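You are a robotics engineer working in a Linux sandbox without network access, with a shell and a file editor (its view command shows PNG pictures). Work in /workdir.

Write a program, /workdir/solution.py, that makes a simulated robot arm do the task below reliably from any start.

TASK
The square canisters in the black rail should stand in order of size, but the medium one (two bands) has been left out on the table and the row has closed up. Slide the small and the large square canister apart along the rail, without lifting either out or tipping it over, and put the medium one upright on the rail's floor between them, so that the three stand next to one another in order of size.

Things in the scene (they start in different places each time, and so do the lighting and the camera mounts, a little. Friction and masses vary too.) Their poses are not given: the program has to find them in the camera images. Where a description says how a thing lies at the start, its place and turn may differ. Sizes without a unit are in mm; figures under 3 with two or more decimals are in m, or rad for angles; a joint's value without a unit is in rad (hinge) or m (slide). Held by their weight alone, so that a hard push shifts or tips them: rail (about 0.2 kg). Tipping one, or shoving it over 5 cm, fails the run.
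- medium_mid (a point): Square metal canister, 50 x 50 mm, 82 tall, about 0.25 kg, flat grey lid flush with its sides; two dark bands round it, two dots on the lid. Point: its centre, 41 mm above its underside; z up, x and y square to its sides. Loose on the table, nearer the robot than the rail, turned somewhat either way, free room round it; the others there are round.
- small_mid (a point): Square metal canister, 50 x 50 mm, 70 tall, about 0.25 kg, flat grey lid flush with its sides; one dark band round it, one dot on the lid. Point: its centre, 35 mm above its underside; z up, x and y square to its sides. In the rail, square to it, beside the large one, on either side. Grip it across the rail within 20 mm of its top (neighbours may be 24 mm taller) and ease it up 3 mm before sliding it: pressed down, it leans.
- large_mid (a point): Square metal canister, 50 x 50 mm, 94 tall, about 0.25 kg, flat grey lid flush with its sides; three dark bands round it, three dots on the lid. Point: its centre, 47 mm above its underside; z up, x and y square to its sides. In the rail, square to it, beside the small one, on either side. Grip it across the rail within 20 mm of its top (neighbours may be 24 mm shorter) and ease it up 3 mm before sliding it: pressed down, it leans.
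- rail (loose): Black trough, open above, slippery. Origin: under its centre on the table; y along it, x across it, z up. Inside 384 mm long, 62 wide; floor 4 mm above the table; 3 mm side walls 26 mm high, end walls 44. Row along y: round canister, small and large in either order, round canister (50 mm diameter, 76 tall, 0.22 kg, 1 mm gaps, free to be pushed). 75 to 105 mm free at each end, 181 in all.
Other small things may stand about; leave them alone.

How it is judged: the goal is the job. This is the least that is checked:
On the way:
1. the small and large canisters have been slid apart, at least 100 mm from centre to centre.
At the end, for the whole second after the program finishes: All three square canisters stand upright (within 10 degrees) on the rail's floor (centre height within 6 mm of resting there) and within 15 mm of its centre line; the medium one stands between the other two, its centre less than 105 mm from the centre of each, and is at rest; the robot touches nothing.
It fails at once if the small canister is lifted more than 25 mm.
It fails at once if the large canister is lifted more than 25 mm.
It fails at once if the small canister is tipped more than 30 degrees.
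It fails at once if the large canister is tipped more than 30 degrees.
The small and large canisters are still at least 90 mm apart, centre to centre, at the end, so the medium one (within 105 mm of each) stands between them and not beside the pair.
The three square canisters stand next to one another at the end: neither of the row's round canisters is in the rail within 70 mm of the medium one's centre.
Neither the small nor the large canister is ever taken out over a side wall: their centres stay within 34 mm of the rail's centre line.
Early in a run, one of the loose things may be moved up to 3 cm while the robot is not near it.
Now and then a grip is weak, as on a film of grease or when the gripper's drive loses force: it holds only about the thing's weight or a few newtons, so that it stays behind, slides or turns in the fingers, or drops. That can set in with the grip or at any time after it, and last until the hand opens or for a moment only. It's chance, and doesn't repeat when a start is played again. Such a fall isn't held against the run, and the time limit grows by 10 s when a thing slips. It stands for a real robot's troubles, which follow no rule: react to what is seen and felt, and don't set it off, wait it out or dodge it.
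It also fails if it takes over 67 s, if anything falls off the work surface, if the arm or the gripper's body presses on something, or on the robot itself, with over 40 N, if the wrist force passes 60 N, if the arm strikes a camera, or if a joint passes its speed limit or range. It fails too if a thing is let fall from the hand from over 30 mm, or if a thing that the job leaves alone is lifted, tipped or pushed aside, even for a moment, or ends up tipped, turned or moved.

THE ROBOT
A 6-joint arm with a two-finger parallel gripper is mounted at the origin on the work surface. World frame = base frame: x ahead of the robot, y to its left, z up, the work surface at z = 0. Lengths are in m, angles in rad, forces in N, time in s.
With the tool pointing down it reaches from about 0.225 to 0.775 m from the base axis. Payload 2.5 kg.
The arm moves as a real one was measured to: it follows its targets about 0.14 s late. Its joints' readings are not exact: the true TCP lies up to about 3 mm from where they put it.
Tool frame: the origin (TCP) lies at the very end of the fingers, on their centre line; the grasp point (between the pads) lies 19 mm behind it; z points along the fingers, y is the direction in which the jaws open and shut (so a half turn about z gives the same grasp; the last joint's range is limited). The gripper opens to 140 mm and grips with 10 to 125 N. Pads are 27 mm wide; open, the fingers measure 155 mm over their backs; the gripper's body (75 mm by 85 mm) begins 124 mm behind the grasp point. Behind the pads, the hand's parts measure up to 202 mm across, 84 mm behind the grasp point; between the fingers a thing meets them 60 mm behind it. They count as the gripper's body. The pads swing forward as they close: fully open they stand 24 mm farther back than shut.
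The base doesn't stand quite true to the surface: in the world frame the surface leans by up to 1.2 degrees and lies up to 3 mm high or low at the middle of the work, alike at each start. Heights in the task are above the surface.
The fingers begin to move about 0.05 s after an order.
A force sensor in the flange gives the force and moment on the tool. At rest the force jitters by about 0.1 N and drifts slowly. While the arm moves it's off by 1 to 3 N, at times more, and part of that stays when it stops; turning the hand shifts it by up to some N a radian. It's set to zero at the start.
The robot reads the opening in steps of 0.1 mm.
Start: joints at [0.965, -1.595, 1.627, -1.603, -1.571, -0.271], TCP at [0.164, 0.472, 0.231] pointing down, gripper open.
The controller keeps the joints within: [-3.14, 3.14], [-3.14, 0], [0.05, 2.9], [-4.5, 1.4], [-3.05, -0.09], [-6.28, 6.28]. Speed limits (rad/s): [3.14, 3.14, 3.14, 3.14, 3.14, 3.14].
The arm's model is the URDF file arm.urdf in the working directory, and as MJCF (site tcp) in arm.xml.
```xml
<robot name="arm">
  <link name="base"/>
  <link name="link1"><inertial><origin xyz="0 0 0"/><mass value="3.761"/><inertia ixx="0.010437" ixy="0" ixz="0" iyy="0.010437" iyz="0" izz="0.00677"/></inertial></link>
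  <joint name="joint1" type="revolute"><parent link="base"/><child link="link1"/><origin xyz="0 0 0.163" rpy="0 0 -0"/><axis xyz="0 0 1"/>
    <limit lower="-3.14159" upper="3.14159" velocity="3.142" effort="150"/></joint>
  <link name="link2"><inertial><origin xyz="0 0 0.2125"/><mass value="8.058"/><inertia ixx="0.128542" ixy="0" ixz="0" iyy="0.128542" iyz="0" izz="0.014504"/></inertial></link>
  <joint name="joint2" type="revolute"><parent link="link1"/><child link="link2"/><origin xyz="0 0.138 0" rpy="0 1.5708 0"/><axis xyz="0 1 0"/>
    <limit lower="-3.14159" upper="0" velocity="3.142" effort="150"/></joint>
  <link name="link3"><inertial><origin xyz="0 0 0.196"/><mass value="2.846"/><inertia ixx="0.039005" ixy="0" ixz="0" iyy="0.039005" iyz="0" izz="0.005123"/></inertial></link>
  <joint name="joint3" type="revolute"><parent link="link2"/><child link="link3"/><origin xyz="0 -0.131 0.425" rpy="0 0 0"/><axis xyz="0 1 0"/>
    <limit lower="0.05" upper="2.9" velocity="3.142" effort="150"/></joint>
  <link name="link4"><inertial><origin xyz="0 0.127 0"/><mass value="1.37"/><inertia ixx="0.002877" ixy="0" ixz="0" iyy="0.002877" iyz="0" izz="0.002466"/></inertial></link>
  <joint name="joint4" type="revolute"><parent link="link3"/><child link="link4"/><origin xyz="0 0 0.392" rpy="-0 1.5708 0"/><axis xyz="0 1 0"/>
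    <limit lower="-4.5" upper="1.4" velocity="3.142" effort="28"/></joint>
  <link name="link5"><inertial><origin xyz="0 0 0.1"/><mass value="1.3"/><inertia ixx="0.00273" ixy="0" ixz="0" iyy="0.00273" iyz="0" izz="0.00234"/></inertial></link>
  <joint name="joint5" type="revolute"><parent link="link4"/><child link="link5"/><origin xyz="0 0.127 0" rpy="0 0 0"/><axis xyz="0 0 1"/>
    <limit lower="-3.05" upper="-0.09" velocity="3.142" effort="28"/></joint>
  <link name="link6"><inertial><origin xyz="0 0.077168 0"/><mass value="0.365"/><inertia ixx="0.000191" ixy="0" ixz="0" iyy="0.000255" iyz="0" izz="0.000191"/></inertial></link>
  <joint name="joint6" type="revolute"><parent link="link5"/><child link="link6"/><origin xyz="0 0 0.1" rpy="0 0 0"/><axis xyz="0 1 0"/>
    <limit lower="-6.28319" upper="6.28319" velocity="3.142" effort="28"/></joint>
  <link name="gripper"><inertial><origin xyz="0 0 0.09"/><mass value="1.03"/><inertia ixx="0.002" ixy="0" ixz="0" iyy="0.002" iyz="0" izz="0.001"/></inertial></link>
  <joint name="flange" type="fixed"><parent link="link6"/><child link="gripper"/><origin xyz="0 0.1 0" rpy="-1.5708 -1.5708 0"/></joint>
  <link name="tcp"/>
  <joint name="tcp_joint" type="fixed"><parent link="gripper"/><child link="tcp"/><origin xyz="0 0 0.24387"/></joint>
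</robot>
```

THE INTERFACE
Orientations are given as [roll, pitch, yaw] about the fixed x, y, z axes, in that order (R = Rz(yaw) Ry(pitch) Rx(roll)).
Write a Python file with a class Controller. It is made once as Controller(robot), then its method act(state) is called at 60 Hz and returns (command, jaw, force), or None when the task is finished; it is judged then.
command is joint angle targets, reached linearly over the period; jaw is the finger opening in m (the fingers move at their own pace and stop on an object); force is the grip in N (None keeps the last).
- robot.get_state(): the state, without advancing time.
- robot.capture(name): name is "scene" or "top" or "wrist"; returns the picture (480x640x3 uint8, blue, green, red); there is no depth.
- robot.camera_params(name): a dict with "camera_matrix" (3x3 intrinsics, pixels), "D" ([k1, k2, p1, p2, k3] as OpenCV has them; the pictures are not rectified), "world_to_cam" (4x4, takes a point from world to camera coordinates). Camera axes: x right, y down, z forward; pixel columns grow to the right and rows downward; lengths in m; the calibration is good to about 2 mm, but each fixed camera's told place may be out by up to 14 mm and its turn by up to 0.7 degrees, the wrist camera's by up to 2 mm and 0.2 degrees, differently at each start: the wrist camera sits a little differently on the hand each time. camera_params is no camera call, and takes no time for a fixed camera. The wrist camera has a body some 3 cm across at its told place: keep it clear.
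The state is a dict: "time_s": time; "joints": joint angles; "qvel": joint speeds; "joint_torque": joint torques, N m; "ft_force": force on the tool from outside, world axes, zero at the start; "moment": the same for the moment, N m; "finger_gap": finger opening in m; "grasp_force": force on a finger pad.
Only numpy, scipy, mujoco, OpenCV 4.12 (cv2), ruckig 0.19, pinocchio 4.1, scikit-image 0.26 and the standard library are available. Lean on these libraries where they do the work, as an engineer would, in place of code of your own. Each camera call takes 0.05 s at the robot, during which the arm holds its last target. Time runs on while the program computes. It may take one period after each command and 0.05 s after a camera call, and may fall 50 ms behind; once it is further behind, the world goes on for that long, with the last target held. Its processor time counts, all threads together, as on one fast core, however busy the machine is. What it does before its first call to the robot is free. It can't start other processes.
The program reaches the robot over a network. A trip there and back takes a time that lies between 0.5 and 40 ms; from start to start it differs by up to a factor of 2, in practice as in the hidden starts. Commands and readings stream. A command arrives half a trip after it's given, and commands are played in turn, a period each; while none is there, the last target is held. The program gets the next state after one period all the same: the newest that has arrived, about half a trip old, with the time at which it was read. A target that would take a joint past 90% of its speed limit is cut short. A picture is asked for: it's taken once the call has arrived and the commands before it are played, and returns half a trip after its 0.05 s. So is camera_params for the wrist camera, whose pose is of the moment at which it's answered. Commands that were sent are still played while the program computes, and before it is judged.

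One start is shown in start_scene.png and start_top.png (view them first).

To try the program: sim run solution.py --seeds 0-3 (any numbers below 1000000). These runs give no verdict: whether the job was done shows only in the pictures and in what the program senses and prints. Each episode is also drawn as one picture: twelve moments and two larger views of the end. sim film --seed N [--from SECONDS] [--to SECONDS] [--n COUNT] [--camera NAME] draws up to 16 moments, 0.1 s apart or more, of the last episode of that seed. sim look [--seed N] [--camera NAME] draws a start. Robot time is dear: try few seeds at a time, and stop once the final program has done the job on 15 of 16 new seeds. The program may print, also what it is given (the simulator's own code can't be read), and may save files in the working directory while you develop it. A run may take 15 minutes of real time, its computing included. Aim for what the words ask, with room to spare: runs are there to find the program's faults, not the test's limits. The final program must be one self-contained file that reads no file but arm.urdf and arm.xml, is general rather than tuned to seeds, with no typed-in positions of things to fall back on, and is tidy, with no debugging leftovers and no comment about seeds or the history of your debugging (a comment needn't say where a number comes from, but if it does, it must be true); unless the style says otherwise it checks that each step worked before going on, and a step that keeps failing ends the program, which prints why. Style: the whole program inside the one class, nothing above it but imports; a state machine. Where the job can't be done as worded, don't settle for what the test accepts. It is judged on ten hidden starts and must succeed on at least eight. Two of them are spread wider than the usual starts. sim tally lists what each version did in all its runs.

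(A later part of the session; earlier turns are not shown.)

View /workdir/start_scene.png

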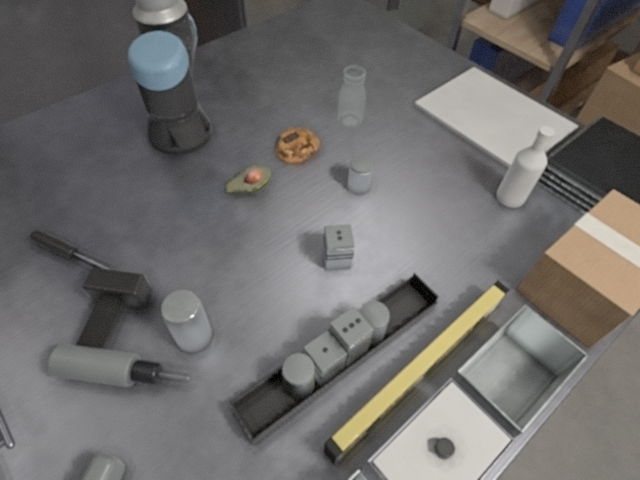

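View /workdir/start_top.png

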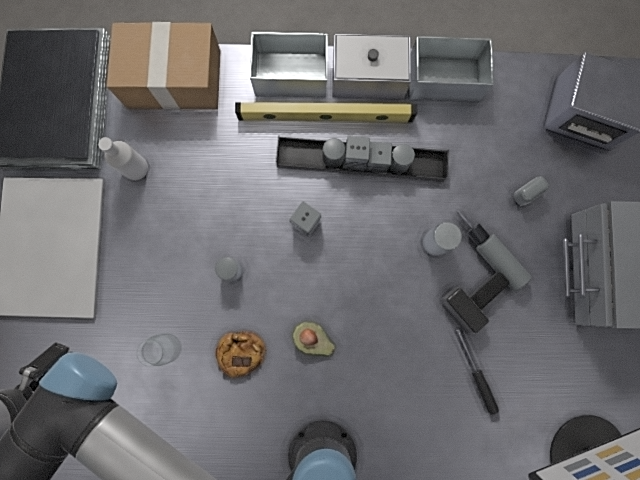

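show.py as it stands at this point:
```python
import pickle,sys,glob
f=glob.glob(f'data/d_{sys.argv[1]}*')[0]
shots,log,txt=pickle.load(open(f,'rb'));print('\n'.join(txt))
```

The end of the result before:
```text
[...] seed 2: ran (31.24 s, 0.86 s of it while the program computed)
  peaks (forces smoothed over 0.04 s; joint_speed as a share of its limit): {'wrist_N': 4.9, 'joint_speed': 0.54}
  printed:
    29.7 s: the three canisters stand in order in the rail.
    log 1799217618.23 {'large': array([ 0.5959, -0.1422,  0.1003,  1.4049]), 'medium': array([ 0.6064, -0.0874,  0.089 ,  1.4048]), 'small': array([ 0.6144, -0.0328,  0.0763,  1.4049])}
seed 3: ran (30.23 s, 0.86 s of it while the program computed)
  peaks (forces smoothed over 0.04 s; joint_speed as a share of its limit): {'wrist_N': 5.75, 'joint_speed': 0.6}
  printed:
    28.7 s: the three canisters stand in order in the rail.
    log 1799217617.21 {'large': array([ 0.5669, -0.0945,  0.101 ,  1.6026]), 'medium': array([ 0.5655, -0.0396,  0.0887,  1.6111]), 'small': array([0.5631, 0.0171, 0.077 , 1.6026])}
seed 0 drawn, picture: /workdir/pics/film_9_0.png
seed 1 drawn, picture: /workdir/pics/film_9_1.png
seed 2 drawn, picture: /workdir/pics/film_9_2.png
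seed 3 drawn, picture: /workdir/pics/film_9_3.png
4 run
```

```bash
cd /workdir; python show.py 1799217621.10; python show.py 1799217618.04
```

View /workdir/pics/film_9_1.png

```text
2.8 large [0.5176 0.1529 0.0992 1.7496] sc 0.00 gap 0.0700 gf 0.0 F [2.  2.8 0.2]
2.8 small [0.5264 0.1025 0.0752 1.7496] sc 0.00 gap 0.0700 gf 0.0 F [2.  2.8 0.2]
4.8 large [0.5162 0.153  0.1002 1.7412] sc 0.00 gap 0.0492 gf 23.4 F [2.6 3.2 2.6]
5.3 large [0.5158 0.1528 0.1021 1.7407] sc 0.00 gap 0.0492 gf 22.9 F [ 2.2  3.3 -2.7]
6.1 large [0.5141 0.1677 0.1023 1.7419] sc 0.00 gap 0.0492 gf 22.9 F [ 2.2  2.  -3.1]
6.8 large [0.5124 0.1829 0.1022 1.7407] sc 0.00 gap 0.0492 gf 22.9 F [ 2.5  2.2 -3.3]
9.6 large [0.5136 0.1826 0.0996 1.7417] sc 0.00 gap 0.0700 gf 0.0 F [2.4 3.6 0.2]
9.6 small [0.5264 0.1023 0.0756 1.7417] sc 0.00 gap 0.0700 gf 0.0 F [2.4 3.6 0.2]
11.7 small [0.5249 0.1024 0.0756 1.7417] sc 0.00 gap 0.0492 gf 23.8 F [2.8 2.7 2.3]
12.2 small [0.5248 0.1033 0.078  1.7429] sc 0.00 gap 0.0492 gf 22.1 F [ 2.6  2.9 -1.6]
13.0 small [0.5281 0.0883 0.0782 1.7429] sc 0.00 gap 0.0492 gf 22.1 F [ 2.6  4.1 -1. ]
13.7 small [0.5316 0.0726 0.0782 1.7429] sc 0.00 gap 0.0492 gf 22.1 F [ 2.2  4.4 -1.3]
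16.1 large [0.5135 0.1829 0.1003 1.7445] sc 0.00 gap 0.0700 gf 0.0 F [ 2.1  2.1 -0.2]
16.1 small [0.5321 0.0721 0.0763 1.7445] sc 0.00 gap 0.0700 gf 0.0 F [ 2.1  2.1 -0.2]
16.1 medium None sc 0.00 gap 0.0700 gf 0.0 F [ 2.1  2.1 -0.2]
17.4 medium [0.3878 0.2105 0.0854 2.2514] sc 0.00 gap 0.0700 gf 0.0 F [ 3.5  6.2 -0.6]
18.3 medium [0.3881 0.2099 0.0841 2.2502] sc 0.00 gap 0.0700 gf 0.0 F [2.9 6.4 0.4]
20.0 medium [0.3865 0.2096 0.0855 2.2486] sc 0.00 gap 0.0496 gf 22.4 F [3.  6.2 3.4]
20.7 medium [0.3862 0.2095 0.0972 2.2478] sc 0.00 gap 0.0496 gf 22.2 F [ 3.1  5.9 -1.8]
22.9 medium [0.521  0.1278 0.2295 1.7322] sc 0.00 gap 0.0496 gf 22.2 F [ 2.6  3.4 -1.6]
23.8 medium [0.5229 0.1275 0.1945 1.7327] sc 0.00 gap 0.0496 gf 22.2 F [ 2.6  2.8 -1.4]
28.2 large [0.5135 0.1825 0.0991 1.7442] sc 0.00 gap 0.0700 gf 0.0 F [ 2.8  3.2 -0.4]
28.2 small [0.5322 0.0714 0.0751 1.7442] sc 0.00 gap 0.0700 gf 0.0 F [ 2.8  3.2 -0.4]
28.2 medium [0.5239 0.1281 0.0898 1.7425] sc 0.00 gap 0.0700 gf 0.0 F [ 2.8  3.2 -0.4]
3.0 large [0.5104 0.0384 0.1008 1.3772] sc 0.00 gap 0.0700 gf 0.0 F [-2.5  0.2  0.4]
3.0 small [0.5199 0.0884 0.0768 1.3772] sc 0.00 gap 0.0700 gf 0.0 F [-2.5  0.2  0.4]
5.0 large [0.5108 0.0386 0.1004 1.3769] sc 0.00 gap 0.0492 gf 22.9 F [-2.1  0.4  2.1]
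5.6 large [0.5106 0.0386 0.103  1.3773] sc 0.00 gap 0.0492 gf 22.6 F [-1.8  0.2 -2.6]
6.3 large [0.5076 0.0236 0.1031 1.3772] sc 0.00 gap 0.0492 gf 22.6 F [-1.4  1.3 -2.1]
7.1 large [0.5047 0.0084 0.1031 1.3779] sc 0.00 gap 0.0492 gf 22.6 F [-2.   1.3 -2.1]
9.7 large [0.5048 0.0085 0.1001 1.379 ] sc 0.00 gap 0.0700 gf 0.0 F [-2.1 -0.5 -0.4]
9.7 small [0.5197 0.0886 0.0761 1.379 ] sc 0.00 gap 0.0700 gf 0.0 F [-2.1 -0.5 -0.4]
11.9 small [0.52   0.0885 0.0761 1.379 ] sc 0.00 gap 0.0492 gf 23.0 F [-1.7  0.4  2.3]
12.4 small [0.5197 0.0884 0.0786 1.3827] sc 0.00 gap 0.0492 gf 22.6 F [-2.2  0.7 -2.6]
13.2 small [0.5227 0.1034 0.0788 1.3828] sc 0.00 gap 0.0492 gf 22.6 F [-1.7 -0.6 -2.6]
14.0 small [0.5256 0.1184 0.0788 1.3829] sc 0.00 gap 0.0492 gf 22.6 F [-2.5 -0.3 -2. ]
16.9 large [0.5049 0.0084 0.1007 1.3793] sc 0.00 gap 0.0700 gf 0.0 F [-1.5  0.3 -0.3]
16.9 small [0.5266 0.1182 0.0767 1.3793] sc 0.00 gap 0.0700 gf 0.0 F [-1.5  0.3 -0.3]
16.9 medium None sc 0.00 gap 0.0700 gf 0.0 F [-1.5  0.3 -0.3]
18.5 medium [0.3788 0.2659 0.0881 0.8892] sc 0.00 gap 0.0700 gf 0.0 F [ 4.  -2.1  0.2]
19.4 medium [0.3784 0.2652 0.0859 0.8812] sc 0.00 gap 0.0700 gf 0.0 F [ 3.1 -0.9  0. ]
21.1 medium [0.3782 0.2645 0.0848 0.8755] sc 0.00 gap 0.0495 gf 22.6 F [ 3.3 -0.9  1.9]
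21.9 medium [0.378  0.2644 0.0965 0.8742] sc 0.00 gap 0.0495 gf 22.4 F [ 3.7 -0.8 -2.4]
24.4 medium [0.5161 0.0632 0.2314 1.3766] sc 0.00 gap 0.0495 gf 22.4 F [-1.7  0.5 -2.2]
25.3 medium [0.5158 0.0634 0.1949 1.3767] sc 0.00 gap 0.0495 gf 22.4 F [-1.7  0.4 -2. ]
29.5 large [0.5048 0.0084 0.1005 1.3802] sc 0.00 gap 0.0700 gf 0.0 F [-1.8  1.1 -0.8]
29.5 small [0.5265 0.1182 0.0765 1.3802] sc 0.00 gap 0.0700 gf 0.0 F [-1.8  1.1 -0.8]
29.5 medium [0.516  0.0623 0.088  1.3697] sc 0.00 gap 0.0700 gf 0.0 F [-1.8  1.1 -0.8]
```

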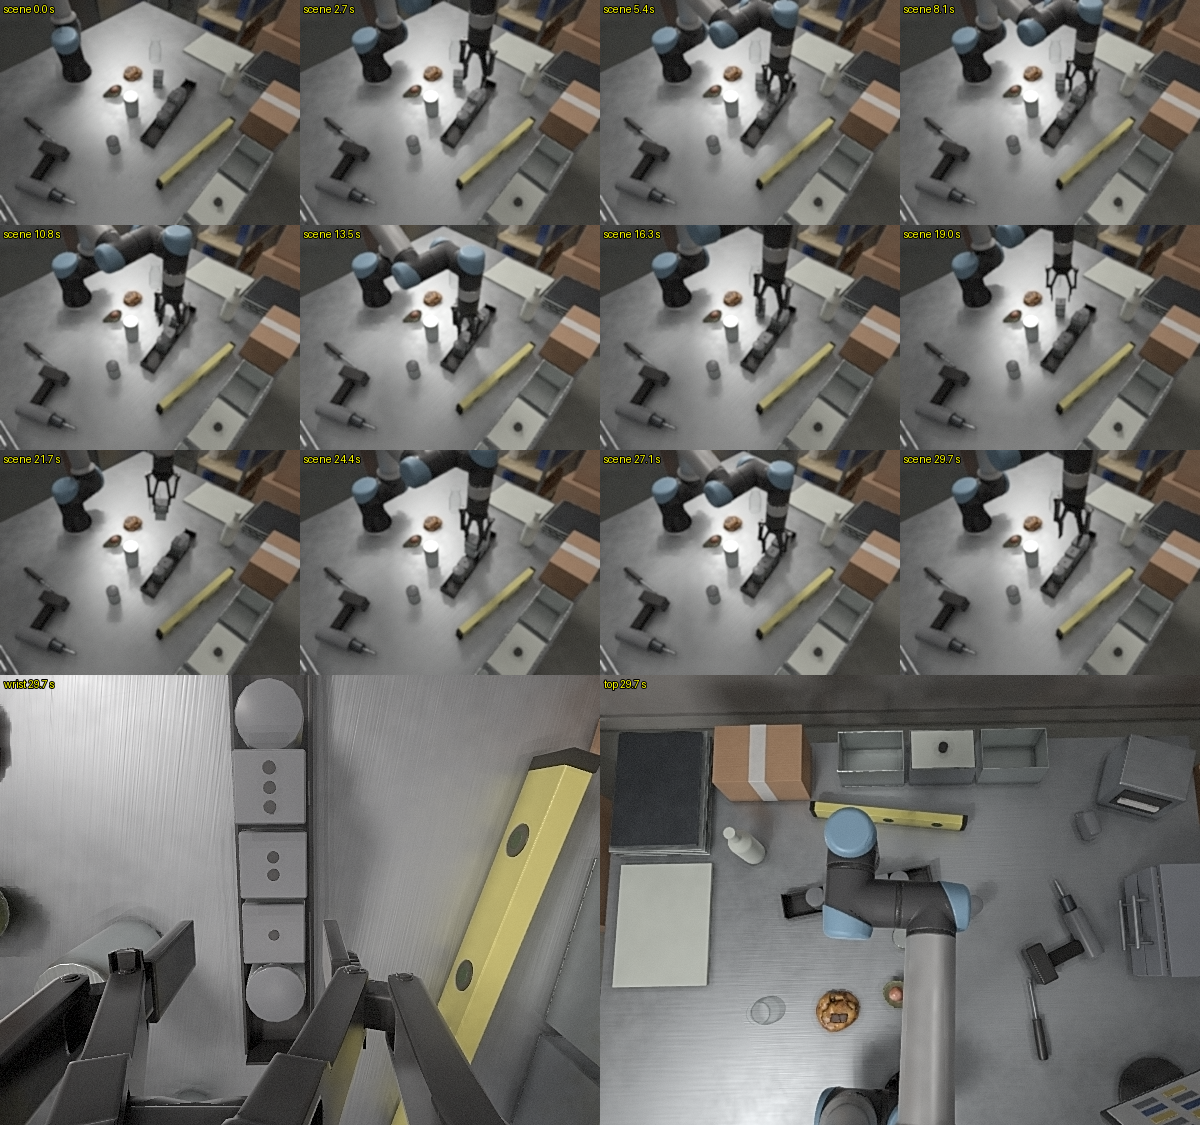

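```bash
cd /workdir; sim run dev.py --seeds 4-11 | grep -v drawn
```

```text
seed 4: ran (33.32 s, 0.75 s of it while the program computed)
  peaks (forces smoothed over 0.04 s; joint_speed as a share of its limit): {'wrist_N': 3.61, 'joint_speed': 0.48}
  printed:
    31.8 s: the three canisters stand in order in the rail.
    log 1799217683.05 {'large': array([0.6896, 0.1242, 0.097 , 1.3976]), 'medium': array([0.6807, 0.0689, 0.0849, 1.3979]), 'small': array([0.6705, 0.0142, 0.073 , 1.3976])}
seed 5: ran (36.75 s, 0.93 s of it while the program computed)
  peaks (forces smoothed over 0.04 s; joint_speed as a share of its limit): {'wrist_N': 5.18, 'joint_speed': 0.54}
  printed:
    6.4 s: slide_large failed: the large canister slipped in the fingers
    35.2 s: the three canisters stand in order in the rail.
    log 1799217694.58 {'large': array([ 0.617 , -0.0843,  0.0982,  1.4833]), 'medium': array([ 0.6228, -0.029 ,  0.0861,  1.4798]), 'small': array([0.6267, 0.0268, 0.0742, 1.4833])}
seed 6: ran (31.79 s, 0.78 s of it while the program computed)
  peaks (forces smoothed over 0.04 s; joint_speed as a share of its limit): {'wrist_N': 5.94, 'joint_speed': 0.55}
  printed:
    30.2 s: the three canisters stand in order in the rail.
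    log 1799217683.24 {'large': array([ 0.5443, -0.0047,  0.1023,  1.5232]), 'medium': array([0.5476, 0.0498, 0.0894, 1.5235]), 'small': array([0.5496, 0.1063, 0.0783, 1.5232])}
seed 7: ran (31.28 s, 0.7 s of it while the program computed)
  peaks (forces smoothed over 0.04 s; joint_speed as a share of its limit): {'wrist_N': 7.01, 'joint_speed': 0.56}
  printed:
    29.8 s: the three canisters stand in order in the rail.
    log 1799217681.80 {'large': array([0.5216, 0.1238, 0.1001, 1.4586]), 'medium': array([0.5164, 0.0681, 0.0882, 1.4588]), 'small': array([0.5089, 0.0128, 0.0761, 1.4586])}
seed 8: ran (30.44 s, 0.78 s of it while the program computed)
  peaks (forces smoothed over 0.04 s; joint_speed as a share of its limit): {'wrist_N': 6.58, 'joint_speed': 0.6}
  printed:
    28.9 s: the three canisters stand in order in the rail.
    log 1799217726.01 {'large': array([ 0.5951, -0.0546,  0.0998,  1.6835]), 'medium': array([0.5904, 0.0005, 0.0875, 1.6812]), 'small': array([0.5828, 0.0562, 0.0758, 1.6835])}
seed 9: ran (31.31 s, 0.87 s of it while the program computed)
  peaks (forces smoothed over 0.04 s; joint_speed as a share of its limit): {'wrist_N': 4.73, 'joint_speed': 0.59}
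  printed:
    29.7 s: the three canisters stand in order in the rail.
    log 1799217730.54 {'large': array([ 0.6507, -0.1241,  0.0994,  1.6831]), 'medium': array([ 0.6455, -0.0691,  0.0877,  1.6844]), 'small': array([ 0.6383, -0.0141,  0.0754,  1.6831])}
seed 10: ran (29.7 s, 0.71 s of it while the program computed)
  peaks (forces smoothed over 0.04 s; joint_speed as a share of its limit): {'wrist_N': 4.1, 'joint_speed': 0.54}
  printed:
    28.2 s: the three canisters stand in order in the rail.
    log 1799217728.32 {'large': array([ 0.6492, -0.0224,  0.0983,  1.4298]), 'medium': array([ 0.6411, -0.0774,  0.0862,  1.4173]), 'small': array([ 0.6319, -0.1329,  0.0743,  1.4298])}
seed 11: ran (31.32 s, 0.68 s of it while the program computed)
  peaks (forces smoothed over 0.04 s; joint_speed as a share of its limit): {'wrist_N': 7.41, 'joint_speed': 0.56}
  printed:
    29.8 s: the three canisters stand in order in the rail.
    log 1799217739.77 {'large': array([ 0.4911, -0.0163,  0.0996,  1.3718]), 'medium': array([ 0.4819, -0.0708,  0.0899,  1.3766]), 'small': array([ 0.4695, -0.126 ,  0.0756,  1.3718])}
8 run
```

```bash
cd /workdir; python show.py 1799217694.58 | head -14; python - <<'E'
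import pickle,glob,numpy as np
for f in sorted(glob.glob('data/d_*')):
    shots,log,txt=pickle.load(open(f,'rb'))
    held=[(st['time_s'],st['grasp_force'],st['finger_gap']) for st,p,j in log if j<.04 and st['finger_gap']<.0505]
    if held:
        h=np.array(held);low=h[h[:,1]<15];print(f[7:20],len(h),'low',len(low),low[:,:2].round(2).tolist()[:6])
shots,log,txt=pickle.load(open(glob.glob('data/d_1799217694.58*')[0],'rb'))
for st,p,j in log[::4]:
    if 4.4<st['time_s']<7.5: print('%.2f z%.4f y%.4f gap %.4f gf %.1f'%(st['time_s'],p[2],p[1],st['finger_gap'],st['grasp_force']),st['ft_force'].round(1),st['moment'].round(2))
E
```

```text
3.2 large [ 0.6191 -0.0537  0.0989  1.4839] sc 0.00 gap 0.0700 gf 0.0 F [-0.7 -0.8  0.6]
3.2 small [ 0.6234 -0.003   0.0749  1.4839] sc 0.00 gap 0.0700 gf 0.0 F [-0.7 -0.8  0.6]
5.2 large [ 0.6193 -0.0536  0.0979  1.4803] sc 0.00 gap 0.0492 gf 23.9 F [-0.3 -0.4  2.1]
5.7 large [ 0.6192 -0.0537  0.0981  1.4816] sc 0.00 gap 0.0496 gf 8.7 F [-0.4 -1.2 -1.1]
6.4 large [ 0.6192 -0.0551  0.0982  1.4824] sc 0.00 gap 0.0496 gf 8.7 F [-0.2  0.7 -0.1]
9.0 large [ 0.6202 -0.0548  0.0979  1.483 ] sc 0.00 gap 0.0700 gf 0.0 F [-0.8 -0.9 -0.4]
9.0 small [ 0.6232 -0.0028  0.0739  1.483 ] sc 0.00 gap 0.0700 gf 0.0 F [-0.8 -0.9 -0.4]
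11.1 large [ 0.6204 -0.0548  0.0981  1.4827] sc 0.00 gap 0.0492 gf 23.2 F [-0.6 -1.   2.2]
11.6 large [ 0.6202 -0.0548  0.1004  1.4816] sc 0.00 gap 0.0492 gf 22.8 F [-0.6 -0.6 -3.1]
12.3 large [ 0.6184 -0.0693  0.1005  1.4817] sc 0.00 gap 0.0492 gf 22.8 F [-0.3  0.  -2.9]
13.0 large [ 0.6166 -0.0841  0.1005  1.4818] sc 0.00 gap 0.0492 gf 22.8 F [-0.6 -0.1 -3.1]
15.5 large [ 0.6171 -0.0837  0.099   1.484 ] sc 0.00 gap 0.0700 gf 0.0 F [-1.  -1.1 -0.6]
15.5 small [ 0.6233 -0.0027  0.075   1.484 ] sc 0.00 gap 0.0700 gf 0.0 F [-1.  -1.1 -0.6]
17.7 small [ 0.6237 -0.0025  0.075   1.484 ] sc 0.00 gap 0.0492 gf 23.1 F [-0.7 -0.5  1.6]
1799217435.39 488 low 7 [[4.77, 5.73], [11.48, 7.87], [17.27, 5.76], [26.37, 7.31], [33.5, 6.89], [40.6, 7.06]]
1799217617.21 684 low 0 []
1799217618.04 712 low 3 [[4.85, 5.46], [11.71, 5.8], [20.92, 7.02]]
1799217618.23 718 low 3 [[5.19, 5.67], [11.93, 5.74], [20.87, 8.31]]
1799217621.10 688 low 0 []
1799217681.80 743 low 3 [[4.73, 5.14], [11.83, 5.7], [20.62, 6.14]]
1799217683.05 748 low 0 []
1799217683.24 745 low 0 []
1799217694.58 844 low 113 [[5.32, 10.48], [5.33, 9.91], [5.35, 9.61], [5.37, 9.45], [5.38, 9.36], [5.4, 9.33]]
1799217726.01 693 low 3 [[4.98, 5.11], [11.78, 4.42], [20.58, 8.38]]
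1799217728.32 664 low 0 []
1799217730.54 705 low 3 [[5.18, 5.54], [11.97, 5.01], [20.76, 8.26]]
1799217739.77 738 low 0 []
4.45 z0.0686 y-0.0537 gap 0.0700 gf 0.0 [-0.1  1.   1.6] [-0.05  0.06 -0.  ]
4.52 z0.0662 y-0.0537 gap 0.0700 gf 0.0 [-1.3 -0.3  0.2] [-0.07  0.03  0.02]
4.58 z0.0659 y-0.0537 gap 0.0700 gf 0.0 [-0.  -0.8  0.1] [-0.1   0.04  0.03]
4.65 z0.0659 y-0.0537 gap 0.0700 gf 0.0 [ 0.  -0.2 -0.6] [-0.06  0.05  0.02]
4.72 z0.0659 y-0.0537 gap 0.0700 gf 0.0 [-0.5 -0.6  0.3] [-0.06  0.05  0.03]
4.78 z0.0659 y-0.0537 gap 0.0700 gf 0.0 [-0.7 -1.   0.3] [-0.09  0.02  0.02]
4.85 z0.0659 y-0.0537 gap 0.0700 gf 0.0 [-0.6 -0.7  0.2] [-0.06  0.03  0.03]
4.92 z0.0659 y-0.0537 gap 0.0700 gf 0.0 [-0.5 -0.8  0.4] [-0.07  0.04  0.02]
4.98 z0.0659 y-0.0537 gap 0.0560 gf 0.0 [-0.6 -0.9  0.3] [-0.08  0.04  0.02]
5.05 z0.0659 y-0.0537 gap 0.0492 gf 23.4 [ 0.6 -0.3  2.7] [ 0.01 -0.02  0.02]
5.12 z0.0659 y-0.0537 gap 0.0492 gf 23.4 [-0.4 -0.3  1.6] [-0.01  0.08  0.01]
5.18 z0.0659 y-0.0537 gap 0.0492 gf 23.4 [-0.3 -0.4  1.9] [-0.02  0.11 -0.  ]
5.33 z0.0660 y-0.0537 gap 0.0496 gf 9.9 [-0.7 -0.7  0.8] [-0.05  0.28  0.01]
5.40 z0.0672 y-0.0537 gap 0.0498 gf 9.3 [-0.6 -0.6  0.3] [-0.05  0.22  0.01]
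5.47 z0.0685 y-0.0537 gap 0.0498 gf 9.3 [-0.4 -0.6 -1.1] [-0.07  0.12  0.01]
5.53 z0.0689 y-0.0537 gap 0.0496 gf 9.1 [-0.2 -0.9 -1.2] [-0.06  0.12 -0.  ]
5.60 z0.0689 y-0.0537 gap 0.0496 gf 8.9 [-0.1 -1.  -1.1] [-0.06  0.18  0.02]
5.67 z0.0689 y-0.0537 gap 0.0496 gf 8.7 [-0.8 -1.2 -1.1] [-0.05  0.21  0.04]
5.83 z0.0689 y-0.0538 gap 0.0496 gf 8.7 [-0.4 -1.2 -0.8] [-0.08  0.09  0.03]
5.89 z0.0689 y-0.0557 gap 0.0496 gf 8.7 [-0.3 -1.3 -1. ] [-0.06  0.1   0.03]
5.96 z0.0689 y-0.0589 gap 0.0496 gf 8.7 [-0.4  0.1  0. ] [0.19 0.08 0.01]
6.03 z0.0689 y-0.0622 gap 0.0496 gf 8.7 [-0.5  0.3 -0.3] [0.24 0.06 0.01]
6.09 z0.0689 y-0.0656 gap 0.0496 gf 8.7 [-0.2  0.5 -0.2] [0.21 0.05 0.  ]
6.16 z0.0689 y-0.0682 gap 0.0496 gf 8.7 [-0.2  0.4  0.2] [ 0.19  0.06 -0.02]
6.22 z0.0689 y-0.0689 gap 0.0496 gf 8.7 [-0.9  0.2 -0.1] [ 0.16  0.06 -0.01]
6.29 z0.0689 y-0.0689 gap 0.0496 gf 8.7 [-1.1  0.1 -0.6] [ 0.13  0.03 -0.  ]
6.36 z0.0689 y-0.0689 gap 0.0496 gf 8.7 [-0.2  0.2 -0. ] [ 0.16  0.01 -0.02]
6.42 z0.0689 y-0.0689 gap 0.0496 gf 8.7 [-0.3  0.6 -0.2] [ 0.21  0.01 -0.02]
6.58 z0.0687 y-0.0689 gap 0.0496 gf 9.2 [-0.1  0.7  0.2] [ 0.26  0.02 -0.03]
6.64 z0.0683 y-0.0689 gap 0.0496 gf 9.2 [-0.3  0.7  0.4] [ 0.22  0.04 -0.04]
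6.71 z0.0679 y-0.0689 gap 0.0496 gf 9.2 [-0.2  0.2  0.9] [0.09 0.06 0.  ]
6.78 z0.0675 y-0.0689 gap 0.0496 gf 9.3 [-0.7 -0.2  0.9] [ 0.01  0.09 -0.  ]
6.84 z0.0671 y-0.0689 gap 0.0496 gf 9.4 [-0.2 -0.6  0.7] [-0.03  0.1   0.  ]
6.91 z0.0667 y-0.0689 gap 0.0496 gf 9.5 [-0.4 -0.3  0.7] [-0.03  0.1   0.  ]
6.97 z0.0663 y-0.0689 gap 0.0496 gf 9.6 [-0.5 -0.1  0.8] [-0.02  0.13 -0.01]
7.04 z0.0659 y-0.0689 gap 0.0496 gf 9.7 [-0.5 -0.2  0.9] [-0.03  0.1   0.  ]
7.11 z0.0655 y-0.0689 gap 0.0496 gf 9.8 [-0.9 -0.5  0.8] [-0.04  0.11  0.02]
7.17 z0.0651 y-0.0689 gap 0.0496 gf 9.9 [-1.  -0.6  1.1] [-0.06  0.13  0.02]
7.24 z0.0649 y-0.0689 gap 0.0496 gf 10.0 [-0.8 -0.6  1. ] [-0.03  0.15 -0.  ]
7.31 z0.0649 y-0.0689 gap 0.0496 gf 10.1 [-1.  -0.9  0.8] [-0.05  0.13  0.02]
7.38 z0.0649 y-0.0689 gap 0.0496 gf 10.2 [-0.6 -0.9  1. ] [-0.05  0.12  0.02]
7.44 z0.0649 y-0.0689 gap 0.0496 gf 10.2 [-1.  -0.9  1. ] [-0.06  0.16  0.01]
```

```bash
cd /workdir; python - <<'E'
import pickle,glob,numpy as np,cv2
d=pickle.load(open(glob.glob('data/p1_1799216974*')[0],'rb'))[0]
top,sc=d[0],d[1]
cv2.imwrite('m.png',np.hstack([cv2.resize(top[2][100:420,60:380],None,fx=3,fy=3),cv2.resize(sc[2][40:360,270:590],None,fx=3,fy=3)]))
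E
sim film --seed 6 --from 11 --to 14 --n 4 --camera wrist
```

View /workdir/m.png

```text
picture: /workdir/pics/part_0_6.png
```

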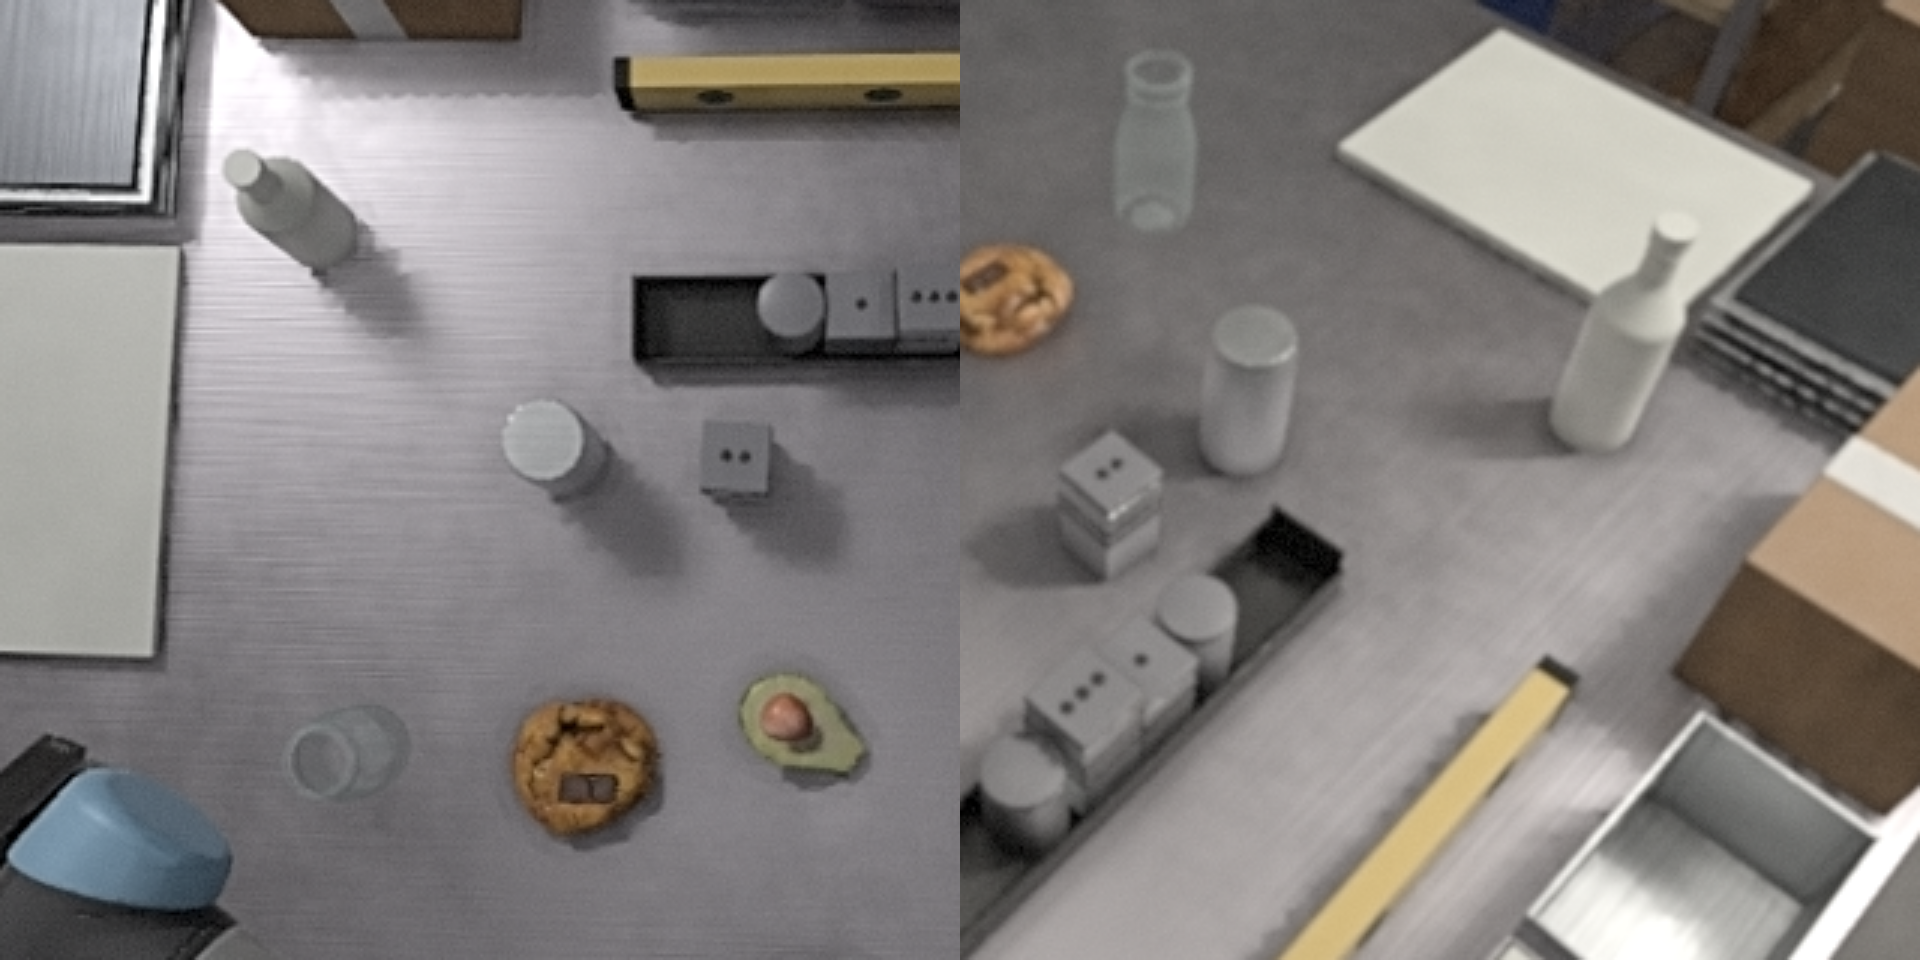

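```bash
cd /workdir; python - <<'E'
import pickle,glob,numpy as np,cv2
d=pickle.load(open(glob.glob('data/p1_1799216974*')[0],'rb'))[0]
def ray(P,px):
    u=cv2.undistortPoints(np.array([[px]],float),P['camera_matrix'],P['D'])[0,0];T=np.linalg.inv(P['world_to_cam']);return T[:3,3],T[:3,:3]@np.r_[u,1]
for n,a,b in(('medium',(736,456),(1110,468)),('jar',(543,439),(1254,335)),('white',(244,168),(1675,226)),('glass',(322,760),(1158,72))):
    R=[ray(d[0][3],(a[0]/3+60,a[1]/3+100)),ray(d[1][3],((b[0]-960)/3+270,b[1]/3+40))]
    A=[np.eye(3)-np.outer(v,v)/(v@v) for c,v in R];print(n,np.linalg.solve(sum(A),sum(x@c for x,(c,v) in zip(A,R))).round(3))
E
```

View /workdir/pics/part_0_6.png

```text
medium [0.452 0.069 0.087]
jar [0.458 0.203 0.116]
white [0.629 0.401 0.188]
glass [0.233 0.343 0.139]
```

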